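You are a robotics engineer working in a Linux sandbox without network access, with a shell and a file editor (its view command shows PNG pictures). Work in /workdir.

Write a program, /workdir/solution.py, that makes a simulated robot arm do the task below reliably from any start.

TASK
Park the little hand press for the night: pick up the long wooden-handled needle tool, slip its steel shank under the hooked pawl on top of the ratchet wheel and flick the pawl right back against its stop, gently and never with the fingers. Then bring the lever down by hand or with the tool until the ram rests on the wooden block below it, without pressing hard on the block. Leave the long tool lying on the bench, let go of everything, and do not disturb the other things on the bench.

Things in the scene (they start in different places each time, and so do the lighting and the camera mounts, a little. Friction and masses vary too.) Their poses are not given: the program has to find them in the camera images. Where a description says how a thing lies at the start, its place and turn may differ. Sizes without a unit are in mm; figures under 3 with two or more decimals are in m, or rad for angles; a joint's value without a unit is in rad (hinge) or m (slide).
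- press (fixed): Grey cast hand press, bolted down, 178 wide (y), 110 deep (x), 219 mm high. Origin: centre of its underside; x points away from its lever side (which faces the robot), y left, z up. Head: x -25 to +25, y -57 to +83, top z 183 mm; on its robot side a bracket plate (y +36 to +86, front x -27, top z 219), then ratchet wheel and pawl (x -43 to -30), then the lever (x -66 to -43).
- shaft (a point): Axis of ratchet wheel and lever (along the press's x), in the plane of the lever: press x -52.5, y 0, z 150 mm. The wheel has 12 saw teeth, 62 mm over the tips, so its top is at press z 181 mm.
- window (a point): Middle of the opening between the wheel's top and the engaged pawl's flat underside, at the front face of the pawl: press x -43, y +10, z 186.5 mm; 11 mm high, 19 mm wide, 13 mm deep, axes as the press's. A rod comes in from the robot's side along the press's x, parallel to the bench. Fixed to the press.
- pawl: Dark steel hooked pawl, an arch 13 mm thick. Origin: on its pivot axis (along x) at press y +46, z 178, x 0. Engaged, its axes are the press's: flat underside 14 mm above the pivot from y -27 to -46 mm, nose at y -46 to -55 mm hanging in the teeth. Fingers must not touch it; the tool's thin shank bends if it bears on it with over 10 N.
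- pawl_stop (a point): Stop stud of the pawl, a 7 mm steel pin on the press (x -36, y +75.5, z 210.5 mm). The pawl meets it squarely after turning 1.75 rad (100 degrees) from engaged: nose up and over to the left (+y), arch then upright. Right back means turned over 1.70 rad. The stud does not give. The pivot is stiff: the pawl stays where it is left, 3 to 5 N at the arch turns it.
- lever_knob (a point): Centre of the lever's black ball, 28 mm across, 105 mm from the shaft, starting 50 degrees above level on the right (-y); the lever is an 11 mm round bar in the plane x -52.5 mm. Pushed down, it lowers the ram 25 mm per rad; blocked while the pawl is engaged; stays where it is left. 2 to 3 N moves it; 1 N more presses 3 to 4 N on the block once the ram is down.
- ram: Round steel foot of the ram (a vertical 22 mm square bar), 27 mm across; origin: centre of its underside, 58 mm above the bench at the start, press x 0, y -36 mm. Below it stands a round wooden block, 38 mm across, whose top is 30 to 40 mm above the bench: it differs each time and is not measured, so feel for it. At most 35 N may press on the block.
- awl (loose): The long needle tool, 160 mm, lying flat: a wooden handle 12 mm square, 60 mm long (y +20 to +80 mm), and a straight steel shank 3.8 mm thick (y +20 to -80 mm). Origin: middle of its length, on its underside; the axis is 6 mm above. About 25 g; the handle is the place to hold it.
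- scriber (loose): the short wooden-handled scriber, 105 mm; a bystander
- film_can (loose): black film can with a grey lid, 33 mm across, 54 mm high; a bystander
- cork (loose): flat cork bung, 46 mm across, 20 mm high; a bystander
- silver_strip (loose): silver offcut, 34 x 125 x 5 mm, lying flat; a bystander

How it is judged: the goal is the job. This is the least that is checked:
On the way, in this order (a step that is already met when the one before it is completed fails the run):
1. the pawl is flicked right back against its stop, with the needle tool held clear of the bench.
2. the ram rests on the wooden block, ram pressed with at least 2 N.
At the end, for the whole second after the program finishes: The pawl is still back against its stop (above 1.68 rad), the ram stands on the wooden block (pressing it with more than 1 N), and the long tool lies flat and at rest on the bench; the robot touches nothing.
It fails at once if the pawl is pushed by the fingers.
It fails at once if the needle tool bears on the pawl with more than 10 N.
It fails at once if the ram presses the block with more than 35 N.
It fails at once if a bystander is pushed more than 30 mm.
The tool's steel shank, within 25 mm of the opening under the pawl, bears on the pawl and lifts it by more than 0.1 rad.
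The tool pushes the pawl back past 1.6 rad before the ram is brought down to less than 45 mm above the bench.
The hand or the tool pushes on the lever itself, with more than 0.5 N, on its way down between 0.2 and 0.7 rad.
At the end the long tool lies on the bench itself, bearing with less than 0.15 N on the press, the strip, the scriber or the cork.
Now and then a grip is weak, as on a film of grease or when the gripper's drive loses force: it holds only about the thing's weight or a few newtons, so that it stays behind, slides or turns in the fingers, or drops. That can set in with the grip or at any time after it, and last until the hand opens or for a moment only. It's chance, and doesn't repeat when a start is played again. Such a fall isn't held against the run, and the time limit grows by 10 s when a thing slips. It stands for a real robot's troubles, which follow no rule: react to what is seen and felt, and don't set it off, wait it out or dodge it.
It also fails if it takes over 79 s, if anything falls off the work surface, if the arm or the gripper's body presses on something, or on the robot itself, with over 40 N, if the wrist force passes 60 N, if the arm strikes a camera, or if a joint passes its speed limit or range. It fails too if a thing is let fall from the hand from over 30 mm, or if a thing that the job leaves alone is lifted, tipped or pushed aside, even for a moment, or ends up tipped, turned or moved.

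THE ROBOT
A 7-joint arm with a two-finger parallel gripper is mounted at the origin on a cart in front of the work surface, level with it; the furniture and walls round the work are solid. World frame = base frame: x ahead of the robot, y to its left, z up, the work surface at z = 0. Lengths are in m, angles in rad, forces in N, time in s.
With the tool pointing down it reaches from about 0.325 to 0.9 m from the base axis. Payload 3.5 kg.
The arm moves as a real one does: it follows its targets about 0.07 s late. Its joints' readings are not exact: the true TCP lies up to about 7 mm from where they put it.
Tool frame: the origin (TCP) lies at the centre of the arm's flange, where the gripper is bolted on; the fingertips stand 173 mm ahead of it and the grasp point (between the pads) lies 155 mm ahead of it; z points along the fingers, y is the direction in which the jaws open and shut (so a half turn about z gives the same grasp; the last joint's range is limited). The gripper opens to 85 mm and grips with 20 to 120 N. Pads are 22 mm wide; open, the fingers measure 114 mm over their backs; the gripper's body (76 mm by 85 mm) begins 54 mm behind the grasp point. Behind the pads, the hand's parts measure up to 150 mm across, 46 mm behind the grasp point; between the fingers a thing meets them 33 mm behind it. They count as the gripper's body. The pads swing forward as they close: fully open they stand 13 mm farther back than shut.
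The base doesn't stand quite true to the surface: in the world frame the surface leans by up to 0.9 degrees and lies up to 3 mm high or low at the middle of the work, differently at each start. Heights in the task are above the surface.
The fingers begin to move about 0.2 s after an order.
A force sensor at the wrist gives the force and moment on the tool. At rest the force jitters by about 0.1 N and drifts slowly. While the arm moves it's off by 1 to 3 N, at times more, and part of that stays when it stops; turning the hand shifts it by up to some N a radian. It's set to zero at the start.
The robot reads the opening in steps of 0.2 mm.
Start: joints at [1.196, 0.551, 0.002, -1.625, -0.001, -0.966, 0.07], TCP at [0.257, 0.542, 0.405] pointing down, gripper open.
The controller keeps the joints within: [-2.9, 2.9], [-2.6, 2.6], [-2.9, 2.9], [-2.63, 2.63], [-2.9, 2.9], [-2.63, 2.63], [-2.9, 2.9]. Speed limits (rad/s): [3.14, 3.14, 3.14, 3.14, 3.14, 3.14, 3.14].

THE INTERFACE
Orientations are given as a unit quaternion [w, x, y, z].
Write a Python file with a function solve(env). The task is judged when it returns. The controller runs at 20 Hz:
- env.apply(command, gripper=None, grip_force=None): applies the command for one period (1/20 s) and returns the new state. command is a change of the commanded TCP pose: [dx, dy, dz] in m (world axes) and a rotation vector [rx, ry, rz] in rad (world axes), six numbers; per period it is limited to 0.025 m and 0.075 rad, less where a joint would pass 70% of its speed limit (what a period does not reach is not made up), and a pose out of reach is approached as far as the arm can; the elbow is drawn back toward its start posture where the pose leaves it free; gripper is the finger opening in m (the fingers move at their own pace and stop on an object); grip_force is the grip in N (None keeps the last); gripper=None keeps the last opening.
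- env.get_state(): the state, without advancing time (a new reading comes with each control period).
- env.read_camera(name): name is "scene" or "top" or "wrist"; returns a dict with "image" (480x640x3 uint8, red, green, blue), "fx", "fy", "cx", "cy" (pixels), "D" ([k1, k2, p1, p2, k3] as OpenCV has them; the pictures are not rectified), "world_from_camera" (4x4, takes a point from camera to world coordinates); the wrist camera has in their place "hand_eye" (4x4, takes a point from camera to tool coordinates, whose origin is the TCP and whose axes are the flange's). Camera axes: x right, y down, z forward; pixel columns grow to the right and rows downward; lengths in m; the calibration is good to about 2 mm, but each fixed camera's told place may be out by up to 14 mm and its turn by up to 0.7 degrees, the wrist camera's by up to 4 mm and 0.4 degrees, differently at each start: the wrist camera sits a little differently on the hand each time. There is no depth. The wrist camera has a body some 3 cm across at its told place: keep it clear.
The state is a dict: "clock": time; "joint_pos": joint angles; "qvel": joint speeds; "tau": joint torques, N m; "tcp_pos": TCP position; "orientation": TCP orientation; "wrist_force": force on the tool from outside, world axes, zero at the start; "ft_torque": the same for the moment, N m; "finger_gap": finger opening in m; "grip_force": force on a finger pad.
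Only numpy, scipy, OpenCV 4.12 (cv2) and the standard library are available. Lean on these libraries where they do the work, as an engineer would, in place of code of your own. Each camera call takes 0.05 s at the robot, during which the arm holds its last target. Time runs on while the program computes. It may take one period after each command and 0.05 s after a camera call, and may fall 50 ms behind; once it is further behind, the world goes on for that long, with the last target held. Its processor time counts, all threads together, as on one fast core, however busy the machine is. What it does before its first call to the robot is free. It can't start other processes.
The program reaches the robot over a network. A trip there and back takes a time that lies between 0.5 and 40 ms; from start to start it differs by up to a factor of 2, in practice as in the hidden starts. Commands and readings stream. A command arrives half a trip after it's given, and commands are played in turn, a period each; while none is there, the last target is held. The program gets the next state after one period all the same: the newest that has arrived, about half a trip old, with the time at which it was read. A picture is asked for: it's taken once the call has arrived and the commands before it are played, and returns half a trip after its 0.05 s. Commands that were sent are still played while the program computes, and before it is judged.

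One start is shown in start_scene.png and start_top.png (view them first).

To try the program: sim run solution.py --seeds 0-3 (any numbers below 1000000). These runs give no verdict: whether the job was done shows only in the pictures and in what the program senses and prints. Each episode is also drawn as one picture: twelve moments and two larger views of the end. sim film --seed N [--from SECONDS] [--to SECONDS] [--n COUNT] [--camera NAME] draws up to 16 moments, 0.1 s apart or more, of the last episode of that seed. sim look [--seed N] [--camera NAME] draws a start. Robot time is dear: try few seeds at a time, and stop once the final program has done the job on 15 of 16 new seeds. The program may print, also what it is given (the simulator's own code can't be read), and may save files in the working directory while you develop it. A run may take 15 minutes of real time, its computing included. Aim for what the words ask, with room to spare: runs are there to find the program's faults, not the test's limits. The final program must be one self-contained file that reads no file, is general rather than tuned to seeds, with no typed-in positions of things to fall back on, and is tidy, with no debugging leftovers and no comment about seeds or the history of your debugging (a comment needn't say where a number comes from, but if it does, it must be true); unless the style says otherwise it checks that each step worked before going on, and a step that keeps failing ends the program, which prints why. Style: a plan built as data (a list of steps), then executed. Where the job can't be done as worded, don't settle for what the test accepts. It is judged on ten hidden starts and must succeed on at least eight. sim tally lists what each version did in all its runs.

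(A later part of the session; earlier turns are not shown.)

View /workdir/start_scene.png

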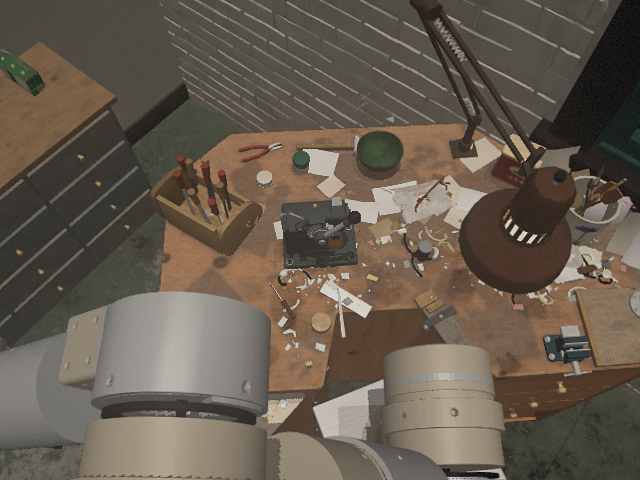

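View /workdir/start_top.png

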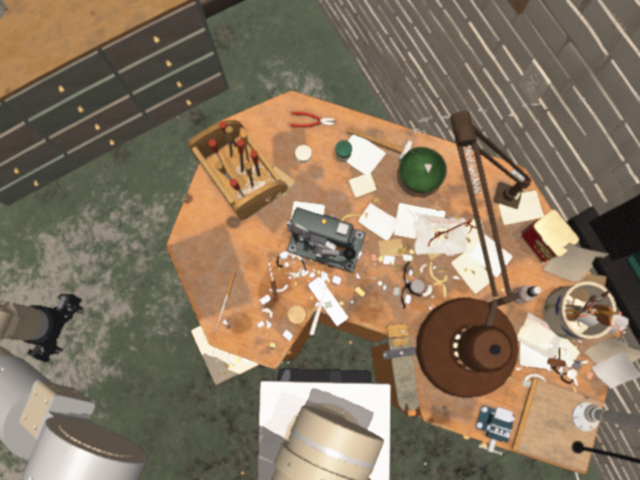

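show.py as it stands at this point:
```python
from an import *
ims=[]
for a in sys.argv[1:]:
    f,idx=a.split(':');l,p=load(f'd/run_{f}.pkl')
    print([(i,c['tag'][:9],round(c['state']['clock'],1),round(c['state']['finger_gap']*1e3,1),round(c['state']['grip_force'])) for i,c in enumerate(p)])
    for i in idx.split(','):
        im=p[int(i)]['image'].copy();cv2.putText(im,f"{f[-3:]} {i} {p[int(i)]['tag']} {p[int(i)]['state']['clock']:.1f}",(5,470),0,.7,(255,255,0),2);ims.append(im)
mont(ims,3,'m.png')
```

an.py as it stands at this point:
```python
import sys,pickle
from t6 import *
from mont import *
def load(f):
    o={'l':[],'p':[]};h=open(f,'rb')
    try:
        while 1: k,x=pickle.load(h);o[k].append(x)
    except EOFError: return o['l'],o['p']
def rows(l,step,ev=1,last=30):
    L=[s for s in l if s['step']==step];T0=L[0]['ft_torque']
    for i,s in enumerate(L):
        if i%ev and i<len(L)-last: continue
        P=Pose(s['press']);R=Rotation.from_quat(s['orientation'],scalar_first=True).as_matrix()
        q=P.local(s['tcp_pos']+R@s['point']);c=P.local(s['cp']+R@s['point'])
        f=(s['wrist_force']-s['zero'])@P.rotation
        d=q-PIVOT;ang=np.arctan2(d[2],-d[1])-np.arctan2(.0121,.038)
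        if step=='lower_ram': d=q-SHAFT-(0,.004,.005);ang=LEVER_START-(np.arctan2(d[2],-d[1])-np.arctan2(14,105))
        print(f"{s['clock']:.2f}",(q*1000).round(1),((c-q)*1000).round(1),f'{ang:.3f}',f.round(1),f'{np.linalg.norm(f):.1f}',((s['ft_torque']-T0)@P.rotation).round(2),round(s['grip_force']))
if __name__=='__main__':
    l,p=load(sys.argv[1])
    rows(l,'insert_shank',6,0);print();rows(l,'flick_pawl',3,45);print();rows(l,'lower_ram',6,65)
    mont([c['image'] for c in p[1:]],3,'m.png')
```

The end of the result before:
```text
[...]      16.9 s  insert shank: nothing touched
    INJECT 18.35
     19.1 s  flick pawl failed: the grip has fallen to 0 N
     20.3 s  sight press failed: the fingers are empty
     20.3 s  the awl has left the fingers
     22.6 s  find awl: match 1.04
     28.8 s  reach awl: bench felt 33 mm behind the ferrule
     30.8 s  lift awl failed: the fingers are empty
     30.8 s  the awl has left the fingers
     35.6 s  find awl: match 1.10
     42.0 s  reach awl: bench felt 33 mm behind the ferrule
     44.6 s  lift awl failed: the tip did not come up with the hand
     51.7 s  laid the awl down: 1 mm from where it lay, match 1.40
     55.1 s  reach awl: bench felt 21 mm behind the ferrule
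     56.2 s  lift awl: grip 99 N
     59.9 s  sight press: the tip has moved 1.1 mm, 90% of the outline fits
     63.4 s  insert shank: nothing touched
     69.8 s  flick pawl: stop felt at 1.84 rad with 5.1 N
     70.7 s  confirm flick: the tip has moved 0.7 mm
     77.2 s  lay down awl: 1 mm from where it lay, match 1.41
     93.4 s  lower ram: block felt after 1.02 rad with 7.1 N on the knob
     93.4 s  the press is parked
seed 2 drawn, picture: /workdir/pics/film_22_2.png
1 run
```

```bash
cd /workdir; python3 show.py 225684958:10,11,12,13,14,15,16,17,18,19,20,21; python3 -c "
from an import *
l,p=load('d/run_225684958.pkl')
for s in l:
  if 28.3<s['clock']<31 or 41.5<s['clock']<44.7 and 0: print(round(s['clock'],2),(s['tcp_pos']*1e3).round(1),s['wrist_force'].round(1),round(s['finger_gap']*1e3,1),round(s['grip_force']))
print([(round(s['clock'],1),round(s['finger_gap']*1e3,1),round(s['grip_force'])) for a,s in zip(l,l[1:]) if s['finger_gap']<.013 and abs(a['finger_gap']-s['finger_gap'])>1e-4])
rows(l,'lower_ram',16,26)"
```

View /workdir/m.png

```text
[(0, 'find_pres', 0.1, 85.4, 0), (1, 'find_awl', 1.9, 85.0, 0), (2, 'reach_awl', 5.2, 32.1, 0), (3, 'reach_awl', 6.0, 32.1, 0), (4, 'lift_awl', 8.5, 8.6, 99), (5, 'lift_awl', 9.0, 8.6, 98), (6, 'sight_pre', 12.5, 7.7, 98), (7, 'sight_pre', 13.4, 7.7, 98), (8, 'sight_pre', 20.3, 0.0, 0), (9, 'find_awl', 21.3, 85.0, 0), (10, 'find_awl', 22.6, 85.0, 0), (11, 'reach_awl', 24.4, 24.0, 0), (12, 'reach_awl', 25.2, 24.0, 0), (13, 'lift_awl', 29.4, 9.3, 82), (14, 'lift_awl', 30.8, 0.0, 0), (15, 'find_awl', 32.7, 85.0, 0), (16, 'find_awl', 34.3, 85.0, 0), (17, 'find_awl', 35.6, 85.0, 0), (18, 'reach_awl', 37.6, 24.0, 0), (19, 'reach_awl', 38.4, 24.0, 0), (20, 'lift_awl', 42.6, 8.8, 99), (21, 'lift_awl', 44.0, 8.8, 99), (22, 'lift_awl', 44.6, 8.8, 99), (23, 'recover', 48.6, 8.8, 99), (24, 'recover', 51.7, 32.1, 0), (25, 'reach_awl', 52.4, 32.1, 0), (26, 'reach_awl', 53.2, 32.1, 0), (27, 'lift_awl', 55.7, 8.4, 99), (28, 'lift_awl',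 56.2, 8.4, 99), (29, 'sight_pre', 59.9, 8.4, 99), (30, 'confirm_f', 70.7, 8.4, 99), (31, 'lay_down_', 74.0, 8.4, 99), (32, 'lay_down_', 77.2, 32.1, 0)]
28.32 [ 408.4 -114.4  172.4] [-0.5 -0.4  0.1] 24.0 0
28.37 [ 408.4 -114.4  171.9] [-0.2 -0.5  0.3] 24.0 0
28.42 [ 408.4 -114.4  171.4] [-0.4 -0.4  0.1] 24.0 0
28.47 [ 408.4 -114.5  171. ] [-0.8 -0.2  6.8] 24.0 4
28.52 [ 408.4 -114.5  170.8] [-1.4  0.7 13.2] 24.0 7
28.57 [ 408.4 -114.5  170.8] [-1.6  0.7 16.2] 24.0 8
28.62 [ 408.4 -114.5  170.8] [-1.2  0.6 13.1] 24.0 7
28.67 [ 408.4 -114.5  170.9] [-0.8  1.   8.9] 24.0 4
28.72 [ 408.4 -114.5  171. ] [-0.4  0.6  4.5] 24.0 2
28.77 [ 408.4 -114.5  171.1] [-0.3  0.6  1.5] 24.0 1
28.82 [ 408.3 -114.7  171.3] [-0.1 -0.5  0. ] 24.0 0
28.87 [ 408.3 -114.7  171.6] [-0.1 -0.4  0.1] 24.0 0
28.92 [ 408.4 -114.7  171.9] [-0.3 -0.2  0.2] 24.0 0
28.97 [ 408.4 -114.7  172. ] [-0.3 -0.3  0.1] 24.0 0
29.02 [ 408.3 -114.8  172. ] [-0.4 -0.4 -0. ] 24.0 0
29.07 [ 408.3 -114.8  172.1] [-0.2 -0.3 -0. ] 19.2 0
29.12 [ 408.2 -114.8  172.1] [-0.3 -0.4 -0.1] 12.0 0
29.17 [ 408.2 -114.9  172.4] [ 0.  -0.6  1.4] 8.6 99
29.22 [ 408.3 -114.8  172.3] [-0.4 -0.7  4.8] 8.6 99
29.27 [ 408.3 -114.8  172.4] [-0.5 -1.1  2.5] 8.6 99
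29.32 [ 408.3 -114.8  172.4] [-0.6 -1.3  3.7] 8.6 99
29.43 [ 408.1 -114.4  172.2] [-0.5 -0.4  0.1] 11.5 11
29.48 [ 408.1 -114.1  172.8] [ 0.1 -0.5 -0.9] 11.8 2
29.52 [ 407.9 -113.6  175.4] [-0.2  0.1 -0.9] 11.8 2
29.57 [ 407.8 -113.4  179.6] [-0.3 -0.2 -0.1] 11.8 1
29.62 [ 407.9 -113.8  184. ] [-0.4 -1.1 -0.1] 11.8 0
29.68 [ 408.1 -114.   188.1] [-0.8 -0.5  0.4] 7.2 0
29.73 [ 408.3 -114.1  192. ] [-0.4  0.1  0.6] 0.7 0
29.77 [ 408.4 -114.2  195.6] [-0.9 -0.2  0. ] 0.0 0
29.82 [ 408.7 -114.3  198.4] [-0.5 -0.3  0.5] 0.0 0
29.88 [ 408.9 -114.3  199.1] [ 0.1 -0.4  0.6] 0.0 0
29.93 [ 407.6 -114.5  198.4] [-0.1 -1.  -0.4] 0.0 0
29.98 [ 405.  -114.5  197.9] [-0.6 -1.   0.3] 0.0 0
30.02 [ 401.6 -114.4  197.2] [-0.1 -0.9 -0.2] 0.0 0
30.07 [ 397.2 -114.3  196.7] [-0.  -0.7 -0.7] 0.0 0
30.12 [ 392.3 -114.5  196.6] [-0.  -0.7 -0. ] 0.0 0
30.18 [ 386.6 -114.6  196.7] [-0.3  0.2 -0.1] 0.0 0
30.23 [ 380.3 -114.8  196.9] [-1.   0.3 -0.1] 0.0 0
30.27 [ 374.1 -115.   197. ] [-0.6 -0.6  0.2] 0.0 0
30.32 [ 368.1 -115.1  197. ] [-0.1 -0.4  0.1] 0.0 0
30.38 [ 362.2 -115.3  197.1] [-0.3 -1.  -0.3] 0.0 0
30.43 [ 356.6 -115.4  197.1] [-0.8 -0.4 -0. ] 0.0 0
30.48 [ 351.9 -115.5  197.1] [-1.1 -0.8  0.2] 0.0 0
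30.52 [ 348.4 -115.5  197.1] [-1.  -0.2 -0.3] 0.0 0
30.57 [ 345.8 -115.5  197.1] [-0.6 -0.7 -0.2] 0.0 0
30.62 [ 344.  -115.5  197. ] [-0.9 -0.4  0.1] 0.0 0
30.68 [ 343.  -115.5  197. ] [-0.9 -0.3  0.1] 0.0 0
30.73 [ 342.8 -115.4  197. ] [-0.7 -0.3  0. ] 0.0 0
30.83 [ 342.9 -115.5  197. ] [-0.7 -0.4 -0. ] 0.0 0
30.88 [ 343.  -115.5  197. ] [-0.3 -0.4 -0.3] 0.0 0
30.93 [ 343.  -115.1  197.6] [-0.  -0.7 -0.9] 0.0 0
30.98 [ 342.3 -114.6  200.7] [-1.  -0.5 -1.4] 0.0 0
[(8.2, 12.4, 0), (8.3, 8.6, 99), (9.2, 11.5, 14), (9.3, 11.8, 3), (9.3, 12.0, 2), (9.4, 8.1, 93), (9.4, 7.7, 98), (18.6, 12.4, 0), (18.8, 11.3, 0), (18.8, 3.8, 0), (18.9, 0.2, 0), (18.9, 0.0, 0), (20.5, 4.7, 0), (20.6, 12.0, 0), (29.1, 12.0, 0), (29.2, 8.6, 99), (29.4, 11.5, 11), (29.5, 11.8, 2), (29.7, 7.2, 0), (29.7, 0.7, 0), (29.8, 0.0, 0), (31.0, 4.7, 0), (31.1, 12.0, 0), (42.3, 12.0, 0), (42.4, 8.8, 99), (55.5, 12.4, 0), (55.5, 8.4, 99), (77.6, 12.4, 0), (77.7, 5.0, 0), (77.7, 0.2, 0), (77.8, 0.0, 0)]
77.32 [-10.6 360.1  81.2] [-1.  -0.5 -0.3] 3.942 [0.1 0.1 0.4] 0.5 [0. 0. 0.] 0
78.12 [-10.  357.1 277.4] [ -1.1 -11.3   7. ] -1.803 [-0.   1.2  1.2] 1.7 [0.06 0.05 0.  ] 0
78.92 [-25.  214.1 297.6] [ -4.7 -11.5  -4.7] -1.540 [ 0.7 -0.7  1.5] 1.8 [-0.1  0.2  0. ] 0
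79.72 [-41.5  65.4 297.1] [ 1.2 -9.3 -4.5] -0.974 [ 0.7 -1.  -0.3] 1.2 [ 0.08  0.29 -0.01] 0
80.52 [-52.1 -45.  258.2] [-0.5 -1.  -5.7] -0.122 [ 0.3 -1.6 -0.8] 1.8 [ 0.23  0.13 -0.01] 0
81.32 [-53.1 -48.3 244.5] [ 0.1 -0.3  1. ] -0.037 [ 0.1 -0.   0.4] 0.4 [ 0.23  0.14 -0.01] 0
82.12 [-53.1 -56.3 239.5] [ 0.1 -0.5  1. ] 0.054 [-0.   2.9  1.2] 3.2 [ 0.79  0.16 -0.01] 1
82.92 [-53.3 -73.9 223.9] [ 0.1 -1.2 -0.8] 0.281 [-0.5  3.2  1.5] 3.6 [ 0.75  0.2  -0.03] 1
83.72 [-53.5 -90.8 196.5] [ 0.1 -0.7 -1. ] 0.592 [-1.1  3.4  2.6] 4.4 [ 0.77  0.28 -0.05] 1
84.52 [-53.6 -94.4 186.3] [0.1 0.5 1.2] 0.697 [-0.1  1.4  3. ] 3.3 [ 0.37  0.17 -0.02] 2
85.32 [-53.6 -95.3 182.9] [0.1 0.3 1.1] 0.731 [0.1 0.9 3.2] 3.3 [ 0.22  0.14 -0.01] 2
86.12 [-53.6 -96.2 179.4] [0.1 0.3 1. ] 0.766 [-0.2  1.3  3.1] 3.4 [ 0.33  0.17 -0.02] 2
86.92 [-53.6 -96.9 175.8] [0.1 0.4 1.1] 0.802 [0.1 1.3 3.1] 3.3 [ 0.32  0.16 -0.02] 2
87.72 [-53.7 -97.5 172.2] [0.1 0.3 1.1] 0.837 [-0.1  0.6  3.1] 3.2 [ 0.23  0.13 -0.01] 2
88.52 [-53.7 -98.1 168.6] [0.2 0.3 1.1] 0.873 [0.  0.9 3.2] 3.3 [ 0.26  0.16 -0.01] 2
89.32 [-53.7 -98.4 165. ] [0.1 0.4 1.1] 0.908 [-0.4  0.9  3.4] 3.5 [ 0.25  0.17 -0.02] 2
90.12 [-53.7 -98.7 161.4] [0.1 0.4 1.1] 0.943 [0.1 0.5 3.3] 3.4 [ 0.19  0.13 -0.01] 2
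90.92 [-53.7 -98.8 157.7] [0.2 0.4 1.1] 0.979 [0.2 0.5 3.6] 3.7 [ 0.19  0.13 -0.01] 2
91.72 [-53.7 -98.8 154.1] [0.1 0.3 1.1] 1.014 [-0.3  1.3  3.5] 3.7 [ 0.36  0.17 -0.02] 2
92.12 [-53.7 -98.8 152.2] [0.1 0.2 1.1] 1.032 [-0.3  1.9  3.6] 4.1 [ 0.49  0.18 -0.02] 2
92.17 [-53.7 -98.8 152. ] [0.1 0.2 1.1] 1.034 [-0.3  2.1  3.4] 4.0 [ 0.5   0.18 -0.02] 2
92.22 [-53.7 -98.8 151.8] [0.1 0.2 1.1] 1.037 [-0.   2.2  3.4] 4.0 [ 0.52  0.18 -0.01] 2
92.27 [-53.7 -98.8 151.5] [0.1 0.2 1.1] 1.039 [-0.   2.2  3.4] 4.1 [ 0.53  0.18 -0.02] 2
92.32 [-53.7 -98.8 151.3] [0.1 0.2 1.1] 1.041 [0.  2.2 3.7] 4.3 [ 0.55  0.18 -0.02] 2
92.37 [-53.7 -98.8 151.1] [0.1 0.2 1.1] 1.043 [-0.2  2.3  3.7] 4.4 [ 0.56  0.17 -0.02] 2
92.42 [-53.7 -98.8 150.9] [0.1 0.2 1.1] 1.046 [0.  2.4 3.6] 4.3 [ 0.57  0.18 -0.02] 2
92.47 [-53.7 -98.8 150.6] [0.1 0.2 1.1] 1.048 [-0.2  2.3  3.4] 4.2 [ 0.59  0.17 -0.03] 2
92.52 [-53.7 -98.8 150.4] [0.1 0.2 1.2] 1.050 [-0.3  2.9  4.1] 5.0 [ 0.6   0.18 -0.01] 2
92.57 [-53.7 -98.8 150.3] [0.  0.2 1.1] 1.051 [-0.5  3.4  5.8] 6.7 [ 0.61  0.25 -0.03] 3
92.62 [-53.7 -98.8 150.2] [0.  0.2 1.1] 1.052 [-0.7  3.8  7.1] 8.1 [ 0.63  0.3  -0.05] 4
92.67 [-53.7 -98.8 150.1] [-0.   0.2  1.6] 1.053 [-0.9  4.   8.2] 9.2 [ 0.63  0.31 -0.05] 4
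92.72 [-53.7 -98.8 150.1] [0.  0.2 1.9] 1.053 [-0.8  3.9  7.7] 8.7 [ 0.64  0.3  -0.04] 4
92.77 [-53.7 -98.8 150.1] [0.  0.2 2.3] 1.053 [-0.8  3.7  7.4] 8.3 [ 0.61  0.31 -0.05] 4
92.82 [-53.7 -98.7 150.3] [0.  0.2 2.6] 1.051 [-0.3  3.3  5.7] 6.5 [ 0.6   0.21 -0.02] 3
92.87 [-53.7 -98.7 150.5] [0.1 0.2 2.8] 1.049 [0.6 2.5 3. ] 4.0 [0.57 0.06 0.02] 2
92.92 [-53.9 -98.8 150.7] [0.2 0.2 2.6] 1.047 [1.1 0.9 0.8] 1.6 [0.36 0.   0.03] 0
92.97 [-54.7 -99.1 150.9] [0.7 0.5 4.9] 1.045 [0.  0.1 0.1] 0.1 [ 0.23  0.14 -0.01] 0
93.02 [-55.6 -99.1 151.6] [1.2 0.6 9.2] 1.038 [ 0.4 -0.2 -0.7] 0.8 [ 0.25  0.14 -0.01] 0
93.07 [-56.2 -99.  154.7] [ 1.4  0.4 11.1] 1.008 [-0.1 -0.4 -1.1] 1.2 [ 0.28  0.17 -0.02] 0
93.12 [-55.4 -99.3 160.6] [ 1.   0.7 10.2] 0.951 [ 0.  -0.7  0. ] 0.7 [ 0.24  0.15 -0.02] 0
93.17 [-54.2 -99.6 167.1] [0.5 1.  8.7] 0.889 [ 0.1 -0.2  0.7] 0.8 [ 0.21  0.12 -0.  ] 0
93.22 [-53.7 -99.6 173. ] [0.2 1.  7.8] 0.834 [-0.4  0.   0.6] 0.7 [ 0.23  0.13 -0.01] 0
93.27 [-53.6 -99.6 178.4] [0.3 1.  7.4] 0.783 [ 0.1 -0.1  0.3] 0.3 [ 0.23  0.14 -0.01] 0
93.32 [-53.7 -99.6 183.5] [0.4 1.1 4.8] 0.737 [-0.2 -0.1  0.6] 0.6 [ 0.23  0.17 -0.02] 0
93.37 [-53.1 -99.7 187.7] [0.2 1.1 0.6] 0.700 [-0.3 -0.1  1.1] 1.2 [ 0.22  0.16 -0.01] 0
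```

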